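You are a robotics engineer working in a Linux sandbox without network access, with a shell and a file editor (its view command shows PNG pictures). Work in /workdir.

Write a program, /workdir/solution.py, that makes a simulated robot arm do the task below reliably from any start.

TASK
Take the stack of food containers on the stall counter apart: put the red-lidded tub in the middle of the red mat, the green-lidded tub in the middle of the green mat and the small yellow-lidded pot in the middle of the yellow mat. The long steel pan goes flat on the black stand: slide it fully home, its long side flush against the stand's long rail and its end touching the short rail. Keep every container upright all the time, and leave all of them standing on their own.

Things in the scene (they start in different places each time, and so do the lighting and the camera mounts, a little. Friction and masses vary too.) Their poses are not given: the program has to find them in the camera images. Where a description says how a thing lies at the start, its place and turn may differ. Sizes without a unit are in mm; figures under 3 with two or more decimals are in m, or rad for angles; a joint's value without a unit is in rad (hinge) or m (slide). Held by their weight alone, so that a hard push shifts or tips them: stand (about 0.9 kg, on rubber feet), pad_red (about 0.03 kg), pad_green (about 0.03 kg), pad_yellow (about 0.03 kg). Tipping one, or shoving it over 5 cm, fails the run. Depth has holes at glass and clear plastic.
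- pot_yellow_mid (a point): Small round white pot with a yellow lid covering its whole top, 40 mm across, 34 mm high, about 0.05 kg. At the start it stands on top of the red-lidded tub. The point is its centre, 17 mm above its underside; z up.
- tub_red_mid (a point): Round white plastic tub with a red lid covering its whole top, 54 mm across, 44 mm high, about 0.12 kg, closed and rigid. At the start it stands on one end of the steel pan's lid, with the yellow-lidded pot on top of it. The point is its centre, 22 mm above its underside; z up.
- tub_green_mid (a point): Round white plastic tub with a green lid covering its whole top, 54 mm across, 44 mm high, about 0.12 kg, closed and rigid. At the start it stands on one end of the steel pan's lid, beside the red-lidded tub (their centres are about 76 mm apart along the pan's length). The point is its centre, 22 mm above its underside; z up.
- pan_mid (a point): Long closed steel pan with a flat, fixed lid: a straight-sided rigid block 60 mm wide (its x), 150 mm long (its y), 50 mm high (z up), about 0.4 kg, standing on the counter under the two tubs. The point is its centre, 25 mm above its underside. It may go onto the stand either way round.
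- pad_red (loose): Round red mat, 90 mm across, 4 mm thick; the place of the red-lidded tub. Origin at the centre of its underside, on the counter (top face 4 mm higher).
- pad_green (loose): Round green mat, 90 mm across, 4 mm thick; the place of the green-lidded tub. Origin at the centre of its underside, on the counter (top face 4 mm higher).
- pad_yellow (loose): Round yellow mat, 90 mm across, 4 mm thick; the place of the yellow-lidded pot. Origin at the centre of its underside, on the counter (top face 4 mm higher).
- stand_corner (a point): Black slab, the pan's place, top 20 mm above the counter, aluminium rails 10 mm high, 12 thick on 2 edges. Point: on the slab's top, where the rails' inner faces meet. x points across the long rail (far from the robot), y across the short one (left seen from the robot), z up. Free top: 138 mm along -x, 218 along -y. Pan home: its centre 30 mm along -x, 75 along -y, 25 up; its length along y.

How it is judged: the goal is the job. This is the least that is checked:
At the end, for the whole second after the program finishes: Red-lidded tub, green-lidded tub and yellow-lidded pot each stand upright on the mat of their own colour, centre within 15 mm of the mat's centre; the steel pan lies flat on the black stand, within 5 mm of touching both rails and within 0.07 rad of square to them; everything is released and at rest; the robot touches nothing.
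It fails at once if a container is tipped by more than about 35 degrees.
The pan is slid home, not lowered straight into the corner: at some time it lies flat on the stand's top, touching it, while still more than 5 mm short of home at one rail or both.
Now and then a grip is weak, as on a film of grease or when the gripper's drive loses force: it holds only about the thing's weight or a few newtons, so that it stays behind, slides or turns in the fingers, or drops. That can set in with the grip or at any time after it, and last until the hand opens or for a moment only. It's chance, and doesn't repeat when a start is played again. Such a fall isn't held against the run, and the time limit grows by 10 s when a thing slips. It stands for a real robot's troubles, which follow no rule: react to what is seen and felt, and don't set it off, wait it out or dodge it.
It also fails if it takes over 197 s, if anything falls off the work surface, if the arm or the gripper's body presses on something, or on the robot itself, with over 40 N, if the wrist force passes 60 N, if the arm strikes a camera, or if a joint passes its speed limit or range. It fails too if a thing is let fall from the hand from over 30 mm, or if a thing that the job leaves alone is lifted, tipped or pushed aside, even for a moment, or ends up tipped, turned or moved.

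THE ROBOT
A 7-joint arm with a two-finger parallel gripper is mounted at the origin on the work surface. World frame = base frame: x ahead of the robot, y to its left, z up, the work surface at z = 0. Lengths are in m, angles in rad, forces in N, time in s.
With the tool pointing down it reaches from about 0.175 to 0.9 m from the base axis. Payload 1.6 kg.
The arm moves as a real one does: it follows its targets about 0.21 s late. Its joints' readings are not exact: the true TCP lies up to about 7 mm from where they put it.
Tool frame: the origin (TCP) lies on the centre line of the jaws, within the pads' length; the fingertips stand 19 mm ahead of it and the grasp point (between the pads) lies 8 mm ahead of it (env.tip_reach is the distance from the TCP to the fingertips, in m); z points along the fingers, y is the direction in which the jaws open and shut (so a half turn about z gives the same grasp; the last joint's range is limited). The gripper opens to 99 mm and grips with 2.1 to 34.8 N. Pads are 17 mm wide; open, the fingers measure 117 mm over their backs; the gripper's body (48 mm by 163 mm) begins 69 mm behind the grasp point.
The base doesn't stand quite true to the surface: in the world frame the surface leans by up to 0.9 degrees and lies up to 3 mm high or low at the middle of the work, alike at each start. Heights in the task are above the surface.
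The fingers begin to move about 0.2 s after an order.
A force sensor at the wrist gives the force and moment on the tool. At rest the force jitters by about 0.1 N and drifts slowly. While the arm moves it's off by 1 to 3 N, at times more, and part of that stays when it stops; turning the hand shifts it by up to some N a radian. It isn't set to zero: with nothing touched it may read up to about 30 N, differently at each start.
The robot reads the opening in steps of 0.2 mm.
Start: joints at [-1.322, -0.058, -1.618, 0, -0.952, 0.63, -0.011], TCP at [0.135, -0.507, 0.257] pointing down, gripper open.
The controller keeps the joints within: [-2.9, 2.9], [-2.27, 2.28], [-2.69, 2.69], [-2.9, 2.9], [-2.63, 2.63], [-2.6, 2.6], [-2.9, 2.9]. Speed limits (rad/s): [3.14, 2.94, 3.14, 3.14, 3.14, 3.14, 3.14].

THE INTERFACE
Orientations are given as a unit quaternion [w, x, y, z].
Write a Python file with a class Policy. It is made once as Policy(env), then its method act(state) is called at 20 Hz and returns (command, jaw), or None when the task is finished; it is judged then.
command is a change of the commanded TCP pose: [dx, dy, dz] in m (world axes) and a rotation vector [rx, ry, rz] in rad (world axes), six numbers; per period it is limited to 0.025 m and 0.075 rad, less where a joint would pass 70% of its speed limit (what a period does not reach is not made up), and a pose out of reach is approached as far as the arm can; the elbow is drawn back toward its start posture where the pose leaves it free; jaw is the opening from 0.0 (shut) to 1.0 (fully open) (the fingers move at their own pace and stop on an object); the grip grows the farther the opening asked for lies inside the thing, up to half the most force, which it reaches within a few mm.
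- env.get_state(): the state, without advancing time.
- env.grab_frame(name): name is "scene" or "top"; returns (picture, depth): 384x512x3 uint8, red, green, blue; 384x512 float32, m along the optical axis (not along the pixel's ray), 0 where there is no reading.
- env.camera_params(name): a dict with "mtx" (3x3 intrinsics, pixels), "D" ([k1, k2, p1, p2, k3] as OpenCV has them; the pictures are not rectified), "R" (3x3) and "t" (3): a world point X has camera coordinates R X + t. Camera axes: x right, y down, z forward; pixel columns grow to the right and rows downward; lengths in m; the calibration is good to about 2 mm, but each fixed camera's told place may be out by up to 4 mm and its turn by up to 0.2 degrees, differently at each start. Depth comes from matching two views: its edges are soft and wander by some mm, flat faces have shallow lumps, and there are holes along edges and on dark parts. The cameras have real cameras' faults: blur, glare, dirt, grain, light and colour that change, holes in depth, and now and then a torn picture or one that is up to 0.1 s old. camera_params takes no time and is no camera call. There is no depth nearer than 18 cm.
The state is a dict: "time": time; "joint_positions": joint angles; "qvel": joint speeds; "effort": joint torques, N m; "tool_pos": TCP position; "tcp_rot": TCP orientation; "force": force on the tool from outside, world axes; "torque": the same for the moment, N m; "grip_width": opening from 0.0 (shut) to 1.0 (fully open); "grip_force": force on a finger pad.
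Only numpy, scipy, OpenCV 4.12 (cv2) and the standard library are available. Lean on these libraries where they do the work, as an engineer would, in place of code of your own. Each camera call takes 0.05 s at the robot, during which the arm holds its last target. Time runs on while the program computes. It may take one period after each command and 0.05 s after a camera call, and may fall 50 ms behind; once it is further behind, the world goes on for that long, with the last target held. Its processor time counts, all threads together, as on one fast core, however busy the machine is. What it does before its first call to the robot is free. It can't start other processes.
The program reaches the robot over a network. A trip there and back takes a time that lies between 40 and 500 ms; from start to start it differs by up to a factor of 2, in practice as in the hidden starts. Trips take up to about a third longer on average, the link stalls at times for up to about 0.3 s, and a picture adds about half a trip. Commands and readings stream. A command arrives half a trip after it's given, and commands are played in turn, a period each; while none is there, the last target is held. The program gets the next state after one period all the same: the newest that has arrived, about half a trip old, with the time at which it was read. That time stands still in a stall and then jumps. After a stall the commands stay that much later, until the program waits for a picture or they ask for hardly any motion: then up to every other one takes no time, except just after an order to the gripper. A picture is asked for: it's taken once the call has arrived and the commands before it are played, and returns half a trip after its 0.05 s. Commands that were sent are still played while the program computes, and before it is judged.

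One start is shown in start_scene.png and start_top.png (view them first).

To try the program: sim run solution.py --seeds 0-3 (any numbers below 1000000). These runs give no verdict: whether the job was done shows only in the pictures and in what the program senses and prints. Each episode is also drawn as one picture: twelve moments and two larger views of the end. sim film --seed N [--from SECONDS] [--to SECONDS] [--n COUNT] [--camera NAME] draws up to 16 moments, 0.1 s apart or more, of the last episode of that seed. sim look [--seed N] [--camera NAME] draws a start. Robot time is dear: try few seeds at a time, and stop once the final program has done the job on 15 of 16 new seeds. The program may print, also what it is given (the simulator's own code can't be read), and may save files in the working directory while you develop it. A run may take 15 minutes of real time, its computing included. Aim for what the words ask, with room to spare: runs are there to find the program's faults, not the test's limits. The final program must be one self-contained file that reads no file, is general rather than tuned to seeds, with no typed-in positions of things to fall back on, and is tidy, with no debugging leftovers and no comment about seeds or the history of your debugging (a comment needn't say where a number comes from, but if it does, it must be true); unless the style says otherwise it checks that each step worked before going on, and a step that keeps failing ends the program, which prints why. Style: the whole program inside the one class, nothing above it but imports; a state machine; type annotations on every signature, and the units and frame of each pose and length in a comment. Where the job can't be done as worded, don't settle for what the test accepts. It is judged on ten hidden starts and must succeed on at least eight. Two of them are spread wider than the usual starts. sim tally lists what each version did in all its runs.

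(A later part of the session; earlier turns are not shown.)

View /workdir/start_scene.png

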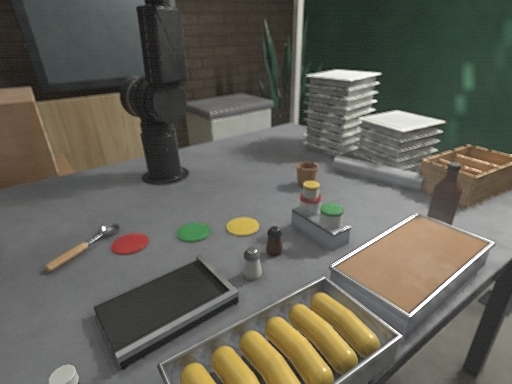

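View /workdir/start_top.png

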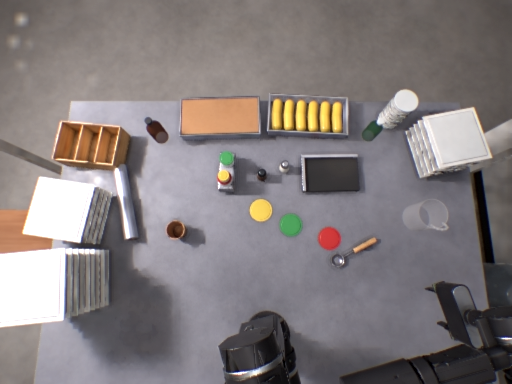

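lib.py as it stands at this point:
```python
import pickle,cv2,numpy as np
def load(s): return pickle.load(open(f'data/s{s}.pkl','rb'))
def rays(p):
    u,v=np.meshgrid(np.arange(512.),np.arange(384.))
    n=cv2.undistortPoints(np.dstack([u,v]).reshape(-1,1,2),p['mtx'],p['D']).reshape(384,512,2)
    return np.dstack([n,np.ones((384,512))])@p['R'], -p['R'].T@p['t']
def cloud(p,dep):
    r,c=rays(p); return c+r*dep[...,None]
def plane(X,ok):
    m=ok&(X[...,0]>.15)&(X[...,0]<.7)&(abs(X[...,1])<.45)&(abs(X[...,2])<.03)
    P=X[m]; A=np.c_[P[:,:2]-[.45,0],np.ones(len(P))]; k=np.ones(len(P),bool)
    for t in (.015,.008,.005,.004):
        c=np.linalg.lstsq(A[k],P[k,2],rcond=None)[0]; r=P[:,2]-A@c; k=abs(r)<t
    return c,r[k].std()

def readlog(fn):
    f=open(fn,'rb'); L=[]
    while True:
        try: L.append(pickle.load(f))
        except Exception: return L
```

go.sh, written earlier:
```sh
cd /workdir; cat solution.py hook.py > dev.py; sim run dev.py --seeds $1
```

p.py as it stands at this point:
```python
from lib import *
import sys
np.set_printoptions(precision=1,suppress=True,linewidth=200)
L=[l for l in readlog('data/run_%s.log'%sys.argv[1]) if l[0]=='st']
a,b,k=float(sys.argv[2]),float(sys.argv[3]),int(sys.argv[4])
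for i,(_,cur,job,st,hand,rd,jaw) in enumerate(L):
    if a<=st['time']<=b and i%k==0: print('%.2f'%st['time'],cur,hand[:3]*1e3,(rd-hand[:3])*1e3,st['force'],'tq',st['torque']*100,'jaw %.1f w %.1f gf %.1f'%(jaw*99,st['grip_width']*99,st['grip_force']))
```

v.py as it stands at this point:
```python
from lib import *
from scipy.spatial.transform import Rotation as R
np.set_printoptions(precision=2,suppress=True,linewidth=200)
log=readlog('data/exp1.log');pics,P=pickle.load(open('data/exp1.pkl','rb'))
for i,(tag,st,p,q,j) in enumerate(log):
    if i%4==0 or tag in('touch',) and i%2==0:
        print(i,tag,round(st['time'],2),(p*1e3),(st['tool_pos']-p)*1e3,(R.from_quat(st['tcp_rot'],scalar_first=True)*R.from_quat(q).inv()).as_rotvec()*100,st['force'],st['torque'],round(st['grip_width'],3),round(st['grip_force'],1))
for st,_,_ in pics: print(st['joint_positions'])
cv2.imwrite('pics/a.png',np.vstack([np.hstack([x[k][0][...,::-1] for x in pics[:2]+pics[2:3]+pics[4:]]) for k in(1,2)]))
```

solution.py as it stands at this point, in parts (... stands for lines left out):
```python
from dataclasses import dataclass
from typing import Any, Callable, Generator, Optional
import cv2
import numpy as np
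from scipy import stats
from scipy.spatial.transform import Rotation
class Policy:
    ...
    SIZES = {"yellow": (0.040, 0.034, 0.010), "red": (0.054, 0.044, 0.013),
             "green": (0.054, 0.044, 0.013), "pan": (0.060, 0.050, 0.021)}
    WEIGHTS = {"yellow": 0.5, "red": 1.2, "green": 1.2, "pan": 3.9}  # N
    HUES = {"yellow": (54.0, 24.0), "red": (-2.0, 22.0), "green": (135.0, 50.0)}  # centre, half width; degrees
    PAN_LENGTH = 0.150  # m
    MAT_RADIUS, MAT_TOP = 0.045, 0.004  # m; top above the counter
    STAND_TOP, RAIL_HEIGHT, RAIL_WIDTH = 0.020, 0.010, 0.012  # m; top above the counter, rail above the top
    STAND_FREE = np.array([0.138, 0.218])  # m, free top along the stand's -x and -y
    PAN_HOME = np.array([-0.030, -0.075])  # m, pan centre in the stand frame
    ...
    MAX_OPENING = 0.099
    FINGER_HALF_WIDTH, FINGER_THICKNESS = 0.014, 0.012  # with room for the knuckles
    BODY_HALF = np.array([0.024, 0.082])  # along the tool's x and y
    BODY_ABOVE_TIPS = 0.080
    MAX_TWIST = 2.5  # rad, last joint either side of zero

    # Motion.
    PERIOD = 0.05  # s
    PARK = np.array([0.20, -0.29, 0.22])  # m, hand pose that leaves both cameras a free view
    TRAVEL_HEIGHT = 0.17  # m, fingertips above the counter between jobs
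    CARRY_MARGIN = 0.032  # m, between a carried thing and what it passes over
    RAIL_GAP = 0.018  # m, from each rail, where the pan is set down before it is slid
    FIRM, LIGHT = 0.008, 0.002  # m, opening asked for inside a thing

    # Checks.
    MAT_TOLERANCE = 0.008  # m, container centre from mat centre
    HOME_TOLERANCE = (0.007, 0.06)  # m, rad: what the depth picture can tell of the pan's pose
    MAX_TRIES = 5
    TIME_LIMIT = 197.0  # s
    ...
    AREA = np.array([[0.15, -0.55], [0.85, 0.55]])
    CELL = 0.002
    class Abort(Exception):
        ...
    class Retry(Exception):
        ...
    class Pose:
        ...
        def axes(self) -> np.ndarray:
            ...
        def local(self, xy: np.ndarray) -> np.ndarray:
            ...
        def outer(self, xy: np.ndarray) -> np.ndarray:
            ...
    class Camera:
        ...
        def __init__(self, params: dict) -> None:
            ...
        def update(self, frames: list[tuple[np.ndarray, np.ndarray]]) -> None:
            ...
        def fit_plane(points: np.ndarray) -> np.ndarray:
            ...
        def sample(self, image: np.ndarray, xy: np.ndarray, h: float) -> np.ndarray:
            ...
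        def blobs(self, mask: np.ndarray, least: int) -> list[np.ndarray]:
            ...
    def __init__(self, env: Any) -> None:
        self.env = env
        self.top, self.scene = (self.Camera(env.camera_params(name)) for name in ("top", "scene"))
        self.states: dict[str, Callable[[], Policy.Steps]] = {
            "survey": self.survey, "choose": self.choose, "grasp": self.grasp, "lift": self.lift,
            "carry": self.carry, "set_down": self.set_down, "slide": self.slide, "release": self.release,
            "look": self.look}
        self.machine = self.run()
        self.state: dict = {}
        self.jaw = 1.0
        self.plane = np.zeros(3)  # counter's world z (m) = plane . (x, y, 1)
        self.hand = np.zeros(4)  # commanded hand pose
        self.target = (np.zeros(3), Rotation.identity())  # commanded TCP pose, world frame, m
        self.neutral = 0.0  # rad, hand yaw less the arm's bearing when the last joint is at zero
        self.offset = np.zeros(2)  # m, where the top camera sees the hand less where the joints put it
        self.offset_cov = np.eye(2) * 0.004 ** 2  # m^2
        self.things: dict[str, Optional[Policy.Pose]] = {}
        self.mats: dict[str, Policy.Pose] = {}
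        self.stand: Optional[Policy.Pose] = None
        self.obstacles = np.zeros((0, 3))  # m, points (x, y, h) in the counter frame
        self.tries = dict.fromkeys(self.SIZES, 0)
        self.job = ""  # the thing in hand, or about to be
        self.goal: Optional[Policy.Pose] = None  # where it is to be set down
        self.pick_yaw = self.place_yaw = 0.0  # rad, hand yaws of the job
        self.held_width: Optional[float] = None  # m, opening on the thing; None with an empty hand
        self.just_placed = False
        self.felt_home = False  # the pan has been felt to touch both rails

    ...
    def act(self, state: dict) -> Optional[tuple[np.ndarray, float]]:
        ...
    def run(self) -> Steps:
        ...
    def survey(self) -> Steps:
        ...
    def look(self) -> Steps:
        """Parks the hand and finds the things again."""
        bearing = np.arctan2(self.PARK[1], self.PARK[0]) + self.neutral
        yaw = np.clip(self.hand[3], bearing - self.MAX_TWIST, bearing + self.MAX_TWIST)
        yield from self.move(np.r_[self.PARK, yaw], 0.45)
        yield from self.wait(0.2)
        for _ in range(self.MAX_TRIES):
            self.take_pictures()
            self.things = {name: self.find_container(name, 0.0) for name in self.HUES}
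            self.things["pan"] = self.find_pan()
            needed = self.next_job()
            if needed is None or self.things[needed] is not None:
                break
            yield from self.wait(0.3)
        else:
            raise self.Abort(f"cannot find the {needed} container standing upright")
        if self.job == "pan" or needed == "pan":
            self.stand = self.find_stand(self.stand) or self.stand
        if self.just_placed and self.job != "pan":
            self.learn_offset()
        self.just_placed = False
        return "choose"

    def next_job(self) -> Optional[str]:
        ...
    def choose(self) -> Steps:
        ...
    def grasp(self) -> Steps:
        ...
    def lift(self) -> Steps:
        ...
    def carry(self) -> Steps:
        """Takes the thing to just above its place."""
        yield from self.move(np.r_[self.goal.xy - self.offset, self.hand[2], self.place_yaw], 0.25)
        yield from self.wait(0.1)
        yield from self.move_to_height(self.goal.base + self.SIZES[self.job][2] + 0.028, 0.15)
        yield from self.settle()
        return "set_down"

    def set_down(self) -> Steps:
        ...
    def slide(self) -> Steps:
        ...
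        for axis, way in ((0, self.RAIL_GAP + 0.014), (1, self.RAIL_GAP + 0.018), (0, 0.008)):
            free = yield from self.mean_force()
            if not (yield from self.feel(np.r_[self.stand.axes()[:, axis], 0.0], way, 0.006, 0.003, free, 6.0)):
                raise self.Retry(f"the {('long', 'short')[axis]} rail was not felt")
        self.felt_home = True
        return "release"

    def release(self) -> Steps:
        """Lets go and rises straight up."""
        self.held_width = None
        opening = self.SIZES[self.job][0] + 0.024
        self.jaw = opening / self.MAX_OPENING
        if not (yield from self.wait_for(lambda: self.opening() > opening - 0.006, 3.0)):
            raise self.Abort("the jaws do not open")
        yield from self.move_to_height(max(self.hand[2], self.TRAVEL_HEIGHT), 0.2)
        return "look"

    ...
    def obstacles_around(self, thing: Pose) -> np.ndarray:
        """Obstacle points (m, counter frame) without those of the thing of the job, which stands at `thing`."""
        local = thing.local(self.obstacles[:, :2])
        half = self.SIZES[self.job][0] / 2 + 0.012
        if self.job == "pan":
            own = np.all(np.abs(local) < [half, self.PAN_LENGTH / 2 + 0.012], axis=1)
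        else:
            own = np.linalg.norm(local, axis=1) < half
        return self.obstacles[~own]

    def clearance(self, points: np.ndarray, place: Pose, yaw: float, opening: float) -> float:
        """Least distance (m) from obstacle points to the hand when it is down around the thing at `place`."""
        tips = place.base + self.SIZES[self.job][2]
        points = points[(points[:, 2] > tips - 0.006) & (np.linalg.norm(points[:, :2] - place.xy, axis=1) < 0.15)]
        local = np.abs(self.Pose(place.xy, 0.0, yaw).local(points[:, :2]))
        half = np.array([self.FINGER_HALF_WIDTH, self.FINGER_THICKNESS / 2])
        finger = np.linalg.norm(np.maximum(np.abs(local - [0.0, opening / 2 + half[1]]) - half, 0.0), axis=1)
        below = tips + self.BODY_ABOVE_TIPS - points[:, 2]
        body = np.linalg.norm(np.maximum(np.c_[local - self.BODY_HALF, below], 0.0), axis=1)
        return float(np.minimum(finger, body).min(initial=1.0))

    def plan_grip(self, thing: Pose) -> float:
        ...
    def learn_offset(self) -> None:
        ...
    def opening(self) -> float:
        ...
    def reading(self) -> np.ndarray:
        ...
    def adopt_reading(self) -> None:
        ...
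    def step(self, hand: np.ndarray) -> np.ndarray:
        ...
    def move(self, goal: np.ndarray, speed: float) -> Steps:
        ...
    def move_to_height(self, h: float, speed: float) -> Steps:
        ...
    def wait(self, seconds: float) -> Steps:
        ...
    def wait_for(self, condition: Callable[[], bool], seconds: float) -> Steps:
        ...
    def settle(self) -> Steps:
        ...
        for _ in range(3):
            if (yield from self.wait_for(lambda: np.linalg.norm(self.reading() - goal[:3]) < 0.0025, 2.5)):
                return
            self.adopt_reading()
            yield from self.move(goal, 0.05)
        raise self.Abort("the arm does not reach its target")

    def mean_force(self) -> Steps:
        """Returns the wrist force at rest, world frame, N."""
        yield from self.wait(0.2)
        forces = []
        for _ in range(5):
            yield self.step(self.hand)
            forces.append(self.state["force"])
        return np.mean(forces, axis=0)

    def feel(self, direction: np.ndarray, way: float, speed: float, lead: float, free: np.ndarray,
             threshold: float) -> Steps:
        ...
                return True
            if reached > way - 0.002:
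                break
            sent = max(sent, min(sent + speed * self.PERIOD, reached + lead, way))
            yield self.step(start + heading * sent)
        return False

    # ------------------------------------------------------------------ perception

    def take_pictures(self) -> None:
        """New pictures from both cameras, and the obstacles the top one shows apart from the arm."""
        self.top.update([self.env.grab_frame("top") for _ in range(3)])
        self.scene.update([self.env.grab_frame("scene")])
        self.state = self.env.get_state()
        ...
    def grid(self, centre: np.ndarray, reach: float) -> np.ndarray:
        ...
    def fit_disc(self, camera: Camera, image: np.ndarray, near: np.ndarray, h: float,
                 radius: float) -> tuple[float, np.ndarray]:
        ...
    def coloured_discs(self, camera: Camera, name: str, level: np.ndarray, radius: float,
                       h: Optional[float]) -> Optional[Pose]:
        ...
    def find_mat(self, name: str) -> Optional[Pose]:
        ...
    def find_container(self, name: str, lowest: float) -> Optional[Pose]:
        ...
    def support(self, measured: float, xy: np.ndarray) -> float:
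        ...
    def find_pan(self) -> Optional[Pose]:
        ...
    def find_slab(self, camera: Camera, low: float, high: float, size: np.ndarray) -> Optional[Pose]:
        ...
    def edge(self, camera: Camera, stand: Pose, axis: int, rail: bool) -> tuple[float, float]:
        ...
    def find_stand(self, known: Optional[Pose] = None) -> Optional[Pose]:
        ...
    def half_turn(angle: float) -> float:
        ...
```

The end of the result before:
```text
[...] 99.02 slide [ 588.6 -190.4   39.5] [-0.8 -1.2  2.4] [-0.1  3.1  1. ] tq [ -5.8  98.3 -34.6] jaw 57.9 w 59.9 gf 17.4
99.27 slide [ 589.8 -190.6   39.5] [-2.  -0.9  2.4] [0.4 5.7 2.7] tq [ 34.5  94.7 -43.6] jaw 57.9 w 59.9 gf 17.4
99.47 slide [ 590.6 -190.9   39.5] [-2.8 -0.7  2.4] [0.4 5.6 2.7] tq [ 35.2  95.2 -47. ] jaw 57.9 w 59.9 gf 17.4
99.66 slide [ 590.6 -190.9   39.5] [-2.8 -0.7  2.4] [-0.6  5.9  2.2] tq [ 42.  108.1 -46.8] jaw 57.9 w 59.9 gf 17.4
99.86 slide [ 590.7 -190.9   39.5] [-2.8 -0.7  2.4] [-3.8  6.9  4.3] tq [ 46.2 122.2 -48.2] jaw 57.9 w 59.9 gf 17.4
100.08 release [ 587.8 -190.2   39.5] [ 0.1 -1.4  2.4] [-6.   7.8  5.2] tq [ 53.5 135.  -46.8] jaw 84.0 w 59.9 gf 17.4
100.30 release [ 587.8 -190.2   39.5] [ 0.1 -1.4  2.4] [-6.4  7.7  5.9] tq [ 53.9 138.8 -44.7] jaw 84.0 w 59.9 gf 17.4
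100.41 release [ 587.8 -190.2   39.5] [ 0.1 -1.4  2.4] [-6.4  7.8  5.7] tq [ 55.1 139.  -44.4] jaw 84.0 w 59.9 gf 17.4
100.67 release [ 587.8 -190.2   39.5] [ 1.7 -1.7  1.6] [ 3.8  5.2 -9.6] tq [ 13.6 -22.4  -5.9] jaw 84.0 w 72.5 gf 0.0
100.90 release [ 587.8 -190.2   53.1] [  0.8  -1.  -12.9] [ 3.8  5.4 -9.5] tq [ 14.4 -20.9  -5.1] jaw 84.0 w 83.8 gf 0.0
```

```bash
cd /workdir; cat > ed.py <<'E'
class Ed:
    def __init__(s): s.s=open('solution.py').read()
    def r(s,a,b):
        assert s.s.count(a)==1,(s.s.count(a),a); s.s=s.s.replace(a,b)
    def span(s,a,z,b):
        i=s.s.index(a); j=s.s.index(z,i+1); s.s=s.s[:i]+b+s.s[j:]
    def save(s): open('solution.py','w').write(s.s)
E
python3 - <<'E'
from ed import Ed
e=Ed()
e.r("0.008, 0.002  #","0.008, 0.0006  #")
e.r("        self.just_placed = False\n        self.felt_home","""        self.rest_force = np.zeros(3)  # N, world: wrist reading with the load hanging free
        self.rest_error = np.zeros(3)  # m, fingertips read less commanded, with the load hanging free
        self.just_placed = False
        self.felt_home""")
e.span("        yield from self.move_to_height(self.goal.base + self.SIZES","    def release(",'''        yield from self.move_to_height(self.goal.base + self.SIZES[self.job][1] + 0.004, 0.15)
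        yield from self.settle()
        return "set_down"

    def set_down(self) -> Steps:
        """Lowers the thing until it is felt to stand.

        It may hang lower than it was taken; the grip is eased so that an early touch only pushes it back.
        """
        yield from self.zero_sensing()
        self.jaw = (self.opening() - self.LIGHT) / self.MAX_OPENING
        down = np.array([0.0, 0.0, -1.0])
        way = self.hand[2] - self.goal.base - self.SIZES[self.job][2]
        firm = self.WEIGHTS[self.job] + 1.5  # N
        if not ((yield from self.feel(down, way - 0.003, 0.020, 0.010, firm + 1.0))
                or (yield from self.feel(down, 0.016, 0.005, 0.0015, firm))):
            raise self.Retry("nothing felt under it")
        yield from self.wait_for(lambda: self.resistance(down) < firm + 1.0, 1.0)
        if self.job == "pan":
            return "slide"
        self.just_placed = True
        return "release"

    def slide(self) -> Steps:
        """Slides the pan along the stand's top to the long rail, then along that to the short one."""
        yield from self.slide_to_rail(0, self.RAIL_GAP + 0.016)
        yield from self.slide_to_rail(1, self.RAIL_GAP + 0.020)
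        self.held_width = None  # between loose jaws the pan can turn flush as one finger pushes it
        self.jaw = (self.SIZES["pan"][0] + 0.003) / self.MAX_OPENING
        yield from self.wait_for(lambda: self.opening() > self.SIZES["pan"][0] + 0.002, 1.5)
        yield from self.slide_to_rail(0, 0.012)
        self.felt_home = True
        return "release"

    def slide_to_rail(self, axis: int, way: float) -> Steps:
        """Pushes along the stand's x (0) or y (1), for up to `way` (m), until the rail there is felt."""
        direction = np.r_[self.stand.axes()[:, axis], 0.0]
        if not (yield from self.feel(direction, way, 0.006, 0.0035, self.RAIL_FORCE)):
            raise self.Retry(f"the {('long', 'short')[axis]} rail was not felt")
        yield from self.wait_for(lambda: self.resistance(direction) < self.RAIL_FORCE / 2, 1.2)

''')
e.r("    FIRM, LIGHT","    RAIL_FORCE = 5.0  # N, more than the pan's friction and less than the stand's\n    FIRM, LIGHT")
e.span("    def mean_force(","    # ------------------------------------------------------------------ perception",'''    def zero_sensing(self) -> Steps:
        """Notes the wrist force and the position error of the resting arm with its load."""
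        yield from self.wait(0.15)
        forces = []
        for _ in range(5):
            yield self.step(self.hand)
            forces.append(self.state["force"])
        self.rest_force, self.rest_error = np.mean(forces, axis=0), self.reading() - self.hand[:3]

    def resistance(self, direction: np.ndarray) -> float:
        """Force (N) that opposes a move along a unit direction of the counter frame."""
        return float((self.rest_force - self.state["force"]) @ direction)

    def feel(self, direction: np.ndarray, way: float, speed: float, lead: float, threshold: float) -> Steps:
        """Moves up to `way` (m) along a unit direction until the resistance exceeds `threshold` (N).

        The command slows to a creep when it is `lead` (m) ahead of the reading, which bounds the push
        whatever the network's delay. On contact it returns to where that was felt. Returns whether it was.
        """
        start, heading = self.hand.copy(), np.r_[direction, 0.0]
        sent = 0.0
        for _ in range(round((way / self.CREEP + 2.0) / self.PERIOD)):
            reached = (self.reading() - self.rest_error - start[:3]) @ direction
            if self.resistance(direction) > threshold:
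                yield self.step(start + heading * reached)
                return True
            if reached > way - 0.002:
                break
            sent = min(sent + np.clip(reached + lead - sent, self.CREEP * self.PERIOD, speed * self.PERIOD), way)
            yield self.step(start + heading * sent)
        return False

''')
e.r("    RAIL_GAP =","    CREEP = 0.001  # m/s\n    RAIL_GAP =")
e.span("        local = thing.local(self.obstacles","    def clearance(",'''        width, height, _ = self.SIZES[self.job]
        eye, points = self.top.origin, self.obstacles
        sighted = eye[:2] + (points[:, :2] - eye[:2]) * (eye[2] - thing.base - height) / (eye[2] - points[:, 2:])
        local = np.abs([thing.local(points[:, :2]), thing.local(sighted)])  # soft edges trail along the line of sight
        if self.job == "pan":
            own = np.all(local < np.array([width, self.PAN_LENGTH]) / 2 + 0.014, axis=2)
        else:
            own = np.linalg.norm(local, axis=2) < width / 2 + 0.012
        return points[~own.any(axis=0)]

''')
e.save()
E
bash go.sh 1-4
```

```text
seed 1: stopped at 197.01 s: out of time (197.01 s, 1.26 s of it while the program computed)
  peaks (forces smoothed over 0.04 s; joint_speed as a share of its limit): {'wrist_N': 15.28, 'joint_speed': 0.54}
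  printed:
    ID 1726420
    1.4 survey y:[195.5 -20.2]@94 g:[ 227.6 -459.1]@50 off [0. 0.] stand [589.  412.9] 0.145
    3.6 choose yellow yaw 2.09 2.09 room [  35.2 1000.    80. ]
    14.9 set_down w 39.4 gf 17.4 dh -0.4
    19.7 look y:[5.7 3.5]@4 r:[  93.  -133.4]@50 g:[ 229.3 -458.7]@50 p:None off [3.9 2.2] stand [589.  412.9] 0.145
    21.3 choose red yaw 1.75 1.75 room [41.5 34.  94. ]
    33.9 set_down w 53.6 gf 17.4 dh -0.9
    38.9 look y:[7.1 1.8]@4 r:[-0.8  0.4]@4 g:[ 229.2 -459.5]@50 p:[  36.8 -541.5]@0 yaw -0.211 off [3.4 2.3] stand [589.  412.9] 0.145
    40.4 choose green yaw 2.79 2.79 room [1000.    51.1   94. ]
    54.6 set_down w 53.6 gf 17.4 dh -1.1
    60.0 look y:[6.6 1.8]@4 r:[-1.2  0.2]@4 g:[-0.3  4.6]@4 p:[  36.7 -542. ]@0 yaw -0.217 off [3.2 5.2] stand [588.8 413. ] 0.146
    61.7 choose pan yaw 1.50 1.72 room [1000.    72.3   99. ]
    76.8 set_down w 60.1 gf 17.3 dh -1.4
    88.1 slide [ 5.8 -5.7]
    93.9 look y:[7.4 2.6]@4 r:[-1.   1.4]@4 g:[-0.6  5.1]@4 p:[ 7.3 -1.3]@20 yaw -0.062 off [3.2 5.2] stand [580.6 413.4] 0.168
    96.4 choose pan yaw 1.68 1.74 room [77.8 67.1 99. ]
    107.7 set_down w 60.1 gf 17.3 dh 0.0
    113.7 s, slide (pan): the long rail was not felt
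    119.5 look y:[8.4 1.2]@4 r:[-1.   0.6]@4 g:[0.4 4.5]@4 p:[ -5.2 -16.5]@20 yaw 0.048 off [3.2 5.2] stand [603.5 413.7] 0.121
    121.0 choose yellow yaw 2.79 2.79 room [55.2 61.1 80. ]
    131.6 set_down w 39.6 gf 17.4 dh 0.0
    136.3 look y:[-0.9  3.3]@4 r:[-2.5  0.9]@4 g:[-0.5  4.3]@4 p:[41.8 -8.3]@20 yaw -0.126 off [3.3 6.6] stand [544.  410.2] 0.293
    139.0 choose pan yaw 4.88 5.01 room [86.5 49.4 99. ]
    150.8 set_down w 59.9 gf 17.3 dh -0.3
    157.0 s, slide (pan): the long rail was not felt
    162.8 look y:[-0.4  4.2]@4 r:[-1.9  1.4]@4 g:[-0.2  5.2]@4 p:[-41.8 -17.7]@20 yaw 0.282 off [3.3 6.6] stand [625.8 409.9] 0.009
    165.2 choose pan yaw 5.00 4.72 room [67.4 91.3 99. ]
    175.1 set_down w 59.9 gf 17.4 dh 4.9
seed 2: stopped at 152.42 s: the force at the wrist passed 60 N (152.42 s, 1.29 s of it while the program computed)
  peaks (forces smoothed over 0.04 s; joint_speed as a share of its limit): {'wrist_N': 60.73, 'joint_speed': 0.58}
  printed:
    ID 1661547
    1.8 survey y:[136.9 -28. ]@94 g:[ 147.7 -126.5]@50 off [0. 0.] stand [671.5 296.2] -0.039
    3.8 choose yellow yaw 2.79 2.79 room [1000.   69.   80.]
    15.4 set_down w 39.6 gf 17.4 dh -0.6
    20.8 look y:[4.9 7.1]@4 r:[ 225.  -450.2]@50 g:[ 147.  -125.5]@50 p:[ -41.7 -389.5]@0 yaw -0.210 off [1.9 5.2] stand [671.5 296.2] -0.039
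    22.1 choose yellow yaw 2.79 2.79 room [63.5 71.1 80. ]
    33.3 set_down w 39.6 gf 17.4 dh -0.1
    38.6 look y:[1.1 3.3]@4 r:[ 226.1 -448.6]@50 g:[ 148.1 -125.8]@50 p:[ -40.7 -392. ]@0 yaw -0.221 off [2.5 6.8] stand [671.5 296.2] -0.039
    40.9 choose red yaw 4.54 4.54 room [38.2 36.1 94. ]
    56.5 set_down w 53.6 gf 17.4 dh -1.2
    62.4 look y:[-1.6  2.7]@4 r:[0.4 0.1]@4 g:[ 148.1 -125.4]@50 p:[ -42.3 -391.7]@0 yaw -0.240 off [2.7 6.7] stand [671.5 296.2] -0.039
    64.2 choose green yaw 3.14 3.14 room [42.1 65.5 94. ]
    77.1 set_down w 53.6 gf 17.4 dh -0.6
    82.3 look y:[-1.7  3. ]@4 r:[0.6 0.1]@4 g:[-0.2 -3.6]@4 p:[ -39.  -384.6]@0 yaw -0.117 off [2.9 4.9] stand [671.2 296.5] -0.037
    84.2 choose pan yaw 4.56 4.68 room [59.5 90.2 99. ]
    99.2 set_down w 59.9 gf 17.4 dh -0.7
    113.0 slide [ 0.8 -1.3]
    119.3 look y:[0.7 1.9]@4 r:[-0.  -0.6]@4 g:[-1.1 -3.4]@4 p:[-16.5  19.7]@20 yaw 0.210 off [2.9 4.9] stand [702.4 266.1] -0.246
    121.6 choose pan yaw 4.68 4.47 room [65.  81.1 99. ]
    131.1 set_down w 59.9 gf 17.4 dh 9.2
    137.3 s, slide (pan): the long rail was not felt
    147.7 look y:[-0.7  3.9]@4 r:[ 1.1 -0.2]@4 g:[-1.  -3.3]@4 p:[ 47.  -59.6]@0 yaw -0.335 off [2.9 4.9] stand [650.7 295.2] -0.067
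    149.9 choose pan yaw 4.31 4.65 room [ 0.   3.9 79. ]
seed 3: stopped at 72.72 s: the force at the wrist passed 60 N (72.72 s, 0.61 s of it while the program computed)
  peaks (forces smoothed over 0.04 s; joint_speed as a share of its limit): {'wrist_N': 60.03, 'joint_speed': 0.45}
  printed:
    ID 1697923
    1.6 survey y:[ 285.3 -364.8]@94 g:[ 183.4 -177.7]@50 off [0. 0.] stand [659.3 237.3] 0.118
    3.9 choose yellow yaw 2.97 2.97 room [1000.    32.4   80. ]
    17.6 set_down w 39.6 gf 17.4 dh 0.2
    23.1 look y:[-0.9  2.9]@4 r:[332.7  72.4]@50 g:[ 182.9 -178.6]@50 p:[  33.4 -344.7]@0 yaw -0.908 off [0.3 1.8] stand [659.3 237.3] 0.118
    25.0 choose red yaw 4.01 4.01 room [33.9 95.5 94. ]
    39.2 set_down w 53.6 gf 17.4 dh -0.8
    43.9 look y:[-1.1  2.2]@4 r:[ 2.6 -4.5]@4 g:[ 182.9 -178.3]@50 p:[  32.9 -343.4]@0 yaw -0.905 off [3.4 0.5] stand [659.3 237.3] 0.118
    45.5 choose green yaw 3.67 3.67 room [37.3 61.9 94. ]
    58.4 set_down w 53.6 gf 17.4 dh -0.2
    63.6 look y:[ 403.6 -393.2]@0 r:[ 1.8 -4.7]@4 g:[ 1.1 -0.4]@4 p:[  30.3 -350.9]@0 yaw -0.982 off [3.6 0.1] stand [659.3 237.3] 0.118
    65.8 choose yellow yaw 4.19 4.19 room [ 0.   9.6 60. ]
seed 4: ran (153.47 s, 1.41 s of it while the program computed)
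  peaks (forces smoothed over 0.04 s; joint_speed as a share of its limit): {'wrist_N': 20.29, 'joint_speed': 0.46}
  printed:
    ID 1723801
    2.4 survey y:[249.4 -45.2]@94 g:[ 52.  176.6]@50 off [0. 0.] stand [ 622.2 -144.5] 0.138
    5.3 choose yellow yaw 3.32 3.32 room [50.3 45.6 80. ]
    19.5 set_down w 39.6 gf 17.4 dh -0.8
    26.3 look y:[0.3 4.5]@4 r:[233.7 238.3]@50 g:[ 52.8 175.9]@50 p:[ 21.5 400.2]@0 yaw 1.409 off [-0.5  2.9] stand [ 622.2 -144.5] 0.138
    28.7 choose red yaw 2.97 2.97 room [33.3 77.  94. ]
    44.4 set_down w 53.6 gf 17.4 dh -0.7
    50.7 look y:[1. 5.]@4 r:[4.7 1.3]@4 g:[ 52.4 176.7]@50 p:[ 20.6 406.8]@0 yaw 1.341 off [0.1 3.9] stand [ 622.2 -144.5] 0.138
    52.9 choose green yaw 3.14 3.14 room [60.5 57.3 94. ]
    67.0 set_down w 53.6 gf 17.4 dh -0.4
    73.5 look y:[0.6 4.1]@4 r:[3.8 2.2]@4 g:[1.7 0.6]@4 p:[ 14.1 404.5]@0 yaw 1.315 off [0.1 4.2] stand [ 622.3 -144.6] 0.138
    75.7 choose pan yaw 3.02 1.71 room [  67.8 1000.    99. ]
    91.2 set_down w 60.3 gf 17.2 dh -0.1
    106.9 slide [-1.8 -1.3]
    113.1 look y:[-0.6  4.2]@4 r:[2.9 3.2]@4 g:[2.4 1.5]@4 p:[-31.2  39.6]@20 yaw 0.491 off [0.1 4.2] stand [ 683.8 -196.9] -0.291
    114.7 choose pan yaw 1.77 1.28 room [ 118.5 1000.    99. ]
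    125.5 set_down w 60.5 gf 17.1 dh 9.1
    133.1 s, slide (pan): the long rail was not felt
    Stopped in state look: cannot find the pan container standing upright
seed 1 drawn, picture: /workdir/pics/film_19_1.png
seed 2 drawn, picture: /workdir/pics/film_19_2.png
seed 3 drawn, picture: /workdir/pics/film_19_3.png
seed 4 drawn, picture: /workdir/pics/film_19_4.png
4 run
```

```bash
cd /workdir; cat solution.py > exp2.py; cat >> exp2.py <<'E'

B=Policy
class Policy(B):
    def grasp(s):
        yield from s.move_to_height(.094+.010,.1); yield from s.settle()
        s.jaw=.046/.099; yield from s.wait(1.2)
        for o in (41,40.4,40,39.6,39,38.5,38,37,36,34,37,38,39,39.4,39.8,40.2,40.6,41):
            s.jaw=o/99; yield from s.wait(.8); print(o,round(s.opening()*1e3,1),s.state['grip_force'])
        return 'done'
E
sim run exp2.py --seeds 1
cat > rep.py <<'E'
# replay logged pictures through the current perception
from lib import *
import sys,importlib,solution
np.set_printoptions(precision=1,suppress=True,linewidth=200)
def looks(id):
    L=readlog('data/run_%s.log'%id); out=[]; cur={'top':[],'scene':[]}; par={}; st=None
    for l in L:
        if l[0]=='pic': cur[l[1]].append(l[2]); par[l[1]]=l[3]
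        else:
            if cur['top']: out.append((cur,l[3])); cur={'top':[],'scene':[]}
    return out,par
class Env:
    tip_reach=.019
    def __init__(e,par): e.par=par
    def set(e,fr,st): e.fr=fr; e.st=st; e.i={'top':0,'scene':0}
    def camera_params(e,n): return e.par[n]
    def get_state(e): return e.st
    def grab_frame(e,n): e.i[n]+=1; return e.fr[n][(e.i[n]-1)%len(e.fr[n])]
def replay(id):
    lk,par=looks(id); e=Env(par); e.set(*lk[0]); P=solution.Policy(e); P.dbg=None; P.state=lk[0][1]
    for _ in P.survey(): pass
    for fr,st in lk[1:]:
        e.set(fr,st); P.take_pictures(); yield P,fr,st
E
cat > v.py <<'E'
from rep import *
rows=[]
for id in (1726420,1661547,1697923,1723801,1683576):
    for i,(P,fr,st) in enumerate(replay(id)):
        o=[]
        for n in P.HUES:
            w,h,_=P.SIZES[n]
            for c in (P.top,P.scene):
                l=P.coloured_discs(c,n,c.height>h-.015,w/2,None); o.append('%s %.2f %s'%(n[0],P.dbg,l and (l.xy-P.mats[n].xy)*1e3))
        print(id,i,' | '.join(o))
        if i==2:
            t=[]
            for n in P.HUES:
                g=P.grid(P.mats[n].xy,.06)[::-1,::-1]; h=P.SIZES[n][1]+.004
                im=np.median([f[0] for f in fr['top']],0)
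                t.append(np.dstack([P.top.sample(im[...,k],g,h) for k in (2,1,0)]).astype(np.uint8))
                t.append(cv2.applyColorMap(np.clip(P.top.sample(np.nan_to_num(P.top.height),g,h)/.06*255,0,255).astype(np.uint8),cv2.COLORMAP_TURBO))
                g=P.grid(P.mats[n].xy,.06)
                t.append(np.dstack([P.scene.sample(fr['scene'][0][0][...,k],g,h) for k in (2,1,0)]).astype(np.uint8))
            rows.append(np.hstack(t))
cv2.imwrite('pics/a.png',cv2.resize(np.vstack(rows),None,fx=3,fy=3))
E
python3 v.py
```

View /workdir/pics/a.png

```text
seed 1: ran (22.12 s, 0.14 s of it while the program computed)
  peaks (forces smoothed over 0.04 s; joint_speed as a share of its limit): {'wrist_N': 0.64, 'joint_speed': 0.27}
  printed:
    41 40.9 0.0459364231210202
    40.4 40.5 0.05212437710724771
    40 40.1 0.50332210958004
    39.6 39.8 6.3776155561208725
    39 39.4 17.385931313037872
    38.5 39.4 17.385713160037994
    38 39.4 17.385575473308563
    37 39.4 17.385652363300323
    36 39.4 17.385833859443665
    34 39.4 17.385706901550293
    37 39.4 17.385703325271606
    38 39.4 17.385642528533936
    39 39.4 17.385789155960083
    39.4 39.6 10.571842789649963
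    39.8 39.8 2.8048050776124
    40.2 40.3 0.0
    40.6 40.5 0.0
    41 40.9 0.0
    Done after 20.6 s
seed 1 drawn, picture: /workdir/pics/film_20_1.png
1 run
1726420 0 y 0.62 [5.7 3.5] | y 0.59 [ 4.3 -3. ] | r 0.83 [  93.  -133.4] | r 0.73 [  99.7 -137.9] | g 0.85 [ 229.3 -458.7] | g 0.77 [ 237.6 -464.3]
1726420 1 y 0.60 [7.1 1.8] | y 0.58 [ 386.6 -147.5] | r 0.82 [-0.8  0.4] | r 0.69 [ 3.7 -4.8] | g 0.83 [ 229.2 -459.5] | g 0.79 [ 238.2 -464.7]
1726420 2 y 0.55 [6.6 1.8] | y 0.61 [ 6.5 -2.7] | r 0.77 [-1.2  0.2] | r 0.69 [ 4.1 -5.7] | g 0.83 [-0.3  4.6] | g 0.59 [5.1 1.7]
1726420 3 y 0.59 [7.4 2.6] | y 0.62 [ 8.4 -3.9] | r 0.80 [-1.   1.4] | r 0.70 [ 4.9 -5.7] | g 0.83 [-0.6  5.1] | g 0.63 [4.6 2.6]
1726420 4 y 0.55 [8.4 1.2] | y 0.59 [ 2.7 -0.8] | r 0.76 [-1.   0.6] | r 0.69 [ 4.8 -4.8] | g 0.82 [0.4 4.5] | g 0.64 [5.5 0.6]
1726420 5 y 0.63 [-0.9  3.3] | y 0.59 [-4.6 -0. ] | r 0.80 [-2.5  0.9] | r 0.67 [ 4.6 -5.5] | g 0.83 [-0.5  4.3] | g 0.62 [5.1 2. ]
1726420 6 y 0.57 [-0.4  4.2] | y 0.61 [ 1.9 -3.5] | r 0.78 [-1.9  1.4] | r 0.70 [ 5.1 -5.7] | g 0.84 [-0.2  5.2] | g 0.61 [ 7.2 -0.7]
1661547 0 y 0.62 [4.9 7.1] | y 0.61 [349.9 -69.3] | r 0.83 [ 225.  -450.2] | r 0.79 [ 231.5 -450.7] | g 0.83 [ 147.  -125.5] | g 0.76 [ 152.3 -128.9]
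1661547 1 y 0.68 [1.1 3.3] | y 0.61 [-5.3 -0.6] | r 0.85 [ 226.1 -448.6] | r 0.80 [ 231.6 -450.9] | g 0.84 [ 148.1 -125.8] | g 0.74 [ 151.8 -128.8]
1661547 2 y 0.66 [-1.6  2.7] | y 0.61 [351.  -69.6] | r 0.81 [0.4 0.1] | r 0.57 [ 0.6 -0.5] | g 0.80 [ 148.1 -125.4] | g 0.75 [ 152.8 -129.2]
1661547 3 y 0.63 [-1.7  3. ] | y 0.63 [351.6 -69.9] | r 0.81 [0.6 0.1] | r 0.57 [ 5.9 -6.2] | g 0.84 [-0.2 -3.6] | g 0.77 [ 3.1 -5.9]
1661547 4 y 0.66 [0.7 1.9] | y 0.62 [-5.6  0.1] | r 0.81 [-0.  -0.6] | r 0.59 [0.8 0.3] | g 0.81 [-1.1 -3.4] | g 0.75 [ 1.3 -4.9]
1661547 5 y 0.59 [-3.7  2.9] | y 0.62 [351.3 -69.6] | r 0.81 [0.3 0.2] | r 0.59 [ 3.2 -2.4] | g 0.81 [-0.2 -3.3] | g 0.78 [ 4.7 -7.3]
1661547 6 y 0.64 [-0.9  3.2] | y 0.61 [-3.6  0.3] | r 0.81 [0.4 0.4] | r 0.60 [ 7.8 -4.8] | g 0.83 [ 0.4 -3.4] | g 0.76 [ 0.4 -4. ]
1661547 7 y 0.65 [-0.7  3.9] | y 0.62 [349.4 -69.1] | r 0.78 [ 1.1 -0.2] | r 0.59 [ 4.1 -4.5] | g 0.83 [-1.  -3.3] | g 0.76 [ 3.6 -6.4]
1697923 0 y 0.64 [-0.9  2.9] | y 0.71 [ 389.8 -491.2] | r 0.83 [332.7  72.4] | r 0.78 [339.4  70.4] | g 0.84 [ 182.9 -178.6] | g 0.82 [ 190.1 -177.4]
1697923 1 y 0.67 [-1.1  2.2] | y 0.68 [ 390.4 -491.5] | r 0.83 [ 2.6 -4.5] | r 0.70 [15. -7.] | g 0.85 [ 182.9 -178.3] | g 0.82 [ 189.8 -177.4]
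1697923 2 y 0.62 [ 403.6 -393.2] | y 0.69 [ 390.1 -491.3] | r 0.84 [ 1.8 -4.7] | r 0.71 [16.3 -6.3] | g 0.80 [ 1.1 -0.4] | g 0.75 [11.2 -3.5]
1723801 0 y 0.66 [0.3 4.5] | y 0.56 [ 410.4 -259.4] | r 0.83 [233.7 238.3] | r 0.63 [240.4 233.8] | g 0.86 [ 52.8 175.9] | g 0.72 [ 59.9 169.7]
1723801 1 y 0.66 [1. 5.] | y 0.55 [ 409.3 -258.2] | r 0.84 [4.7 1.3] | r 0.70 [10.  -2.6] | g 0.82 [ 52.4 176.7] | g 0.73 [ 60.4 169.3]
1723801 2 y 0.69 [0.6 4.1] | y 0.56 [-6.9 13.5] | r 0.84 [3.8 2.2] | r 0.68 [10.5 -3.7] | g 0.79 [1.7 0.6] | g 0.75 [ 5.4 -0.7]
1723801 3 y 0.63 [-0.6  4.2] | y 0.55 [ 410.5 -259.3] | r 0.84 [2.9 3.2] | r 0.69 [10.4 -2.2] | g 0.83 [2.4 1.5] | g 0.75 [ 8.1 -2.9]
1723801 4 y 0.73 [1.2 4.3] | y 0.60 [ 406.4 -412.3] | r 0.85 [4.2 1.6] | r 0.68 [10.1 -2.7] | g 0.81 [2.5 0.6] | g 0.75 [ 5.7 -0.9]
1723801 5 y 0.70 [0.2 5. ] | y 0.55 [ 409.9 -258.8] | r 0.85 [3.2 2.1] | r 0.69 [12.8 -4.3] | g 0.81 [2.3 1.5] | g 0.74 [ 6.7 -1. ]
1723801 6 y 0.73 [0.5 5. ] | y 0.55 [ 410.7 -259.4] | r 0.85 [5.  2.9] | r 0.71 [12.8 -4.5] | g 0.81 [3.8 0. ] | g 0.75 [ 6.9 -1.8]
1723801 7 y 0.72 [-0.3  3.8] | y 0.55 [ 410.2 -259.1] | r 0.80 [4.2 2.4] | r 0.70 [10.3 -2.5] | g 0.81 [2.4 1.9] | g 0.77 [ 8.  -2.8]
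1723801 8 y 0.71 [0.7 5.7] | y 0.56 [-5.9 11.1] | r 0.85 [4.9 2.8] | r 0.69 [10.  -2.6] | g 0.82 [2.2 0.9] | g 0.75 [ 6.5 -1.7]
1683576 0 y 0.60 [2.5 4. ] | y 0.61 [-0.7  6. ] | r 0.79 [226.9  -9.2] | r 0.65 [236.5 -19.4] | g 0.82 [259.7 277.4] | g 0.72 [266.2 271.4]
1683576 1 y 0.57 [1.1 3. ] | y 0.61 [1.6 4. ] | r 0.80 [2.8 0.2] | r 0.61 [15.3 -9.8] | g 0.81 [259.5 278. ] | g 0.79 [267.2 268.5]
1683576 2 y 0.65 [-1.4  2.7] | y 0.59 [1.1 4.9] | r 0.81 [ 1.9 -0.8] | r 0.60 [11.  -4.4] | g 0.82 [ 4.6 -0.2] | g 0.78 [13.3 -6. ]
1683576 3 y 0.65 [-0.   2.8] | y 0.61 [0.4 5.3] | r 0.79 [2.6 0.1] | r 0.61 [11.6 -5.7] | g 0.82 [5.5 0.4] | g 0.75 [ 9.8 -4.3]
```

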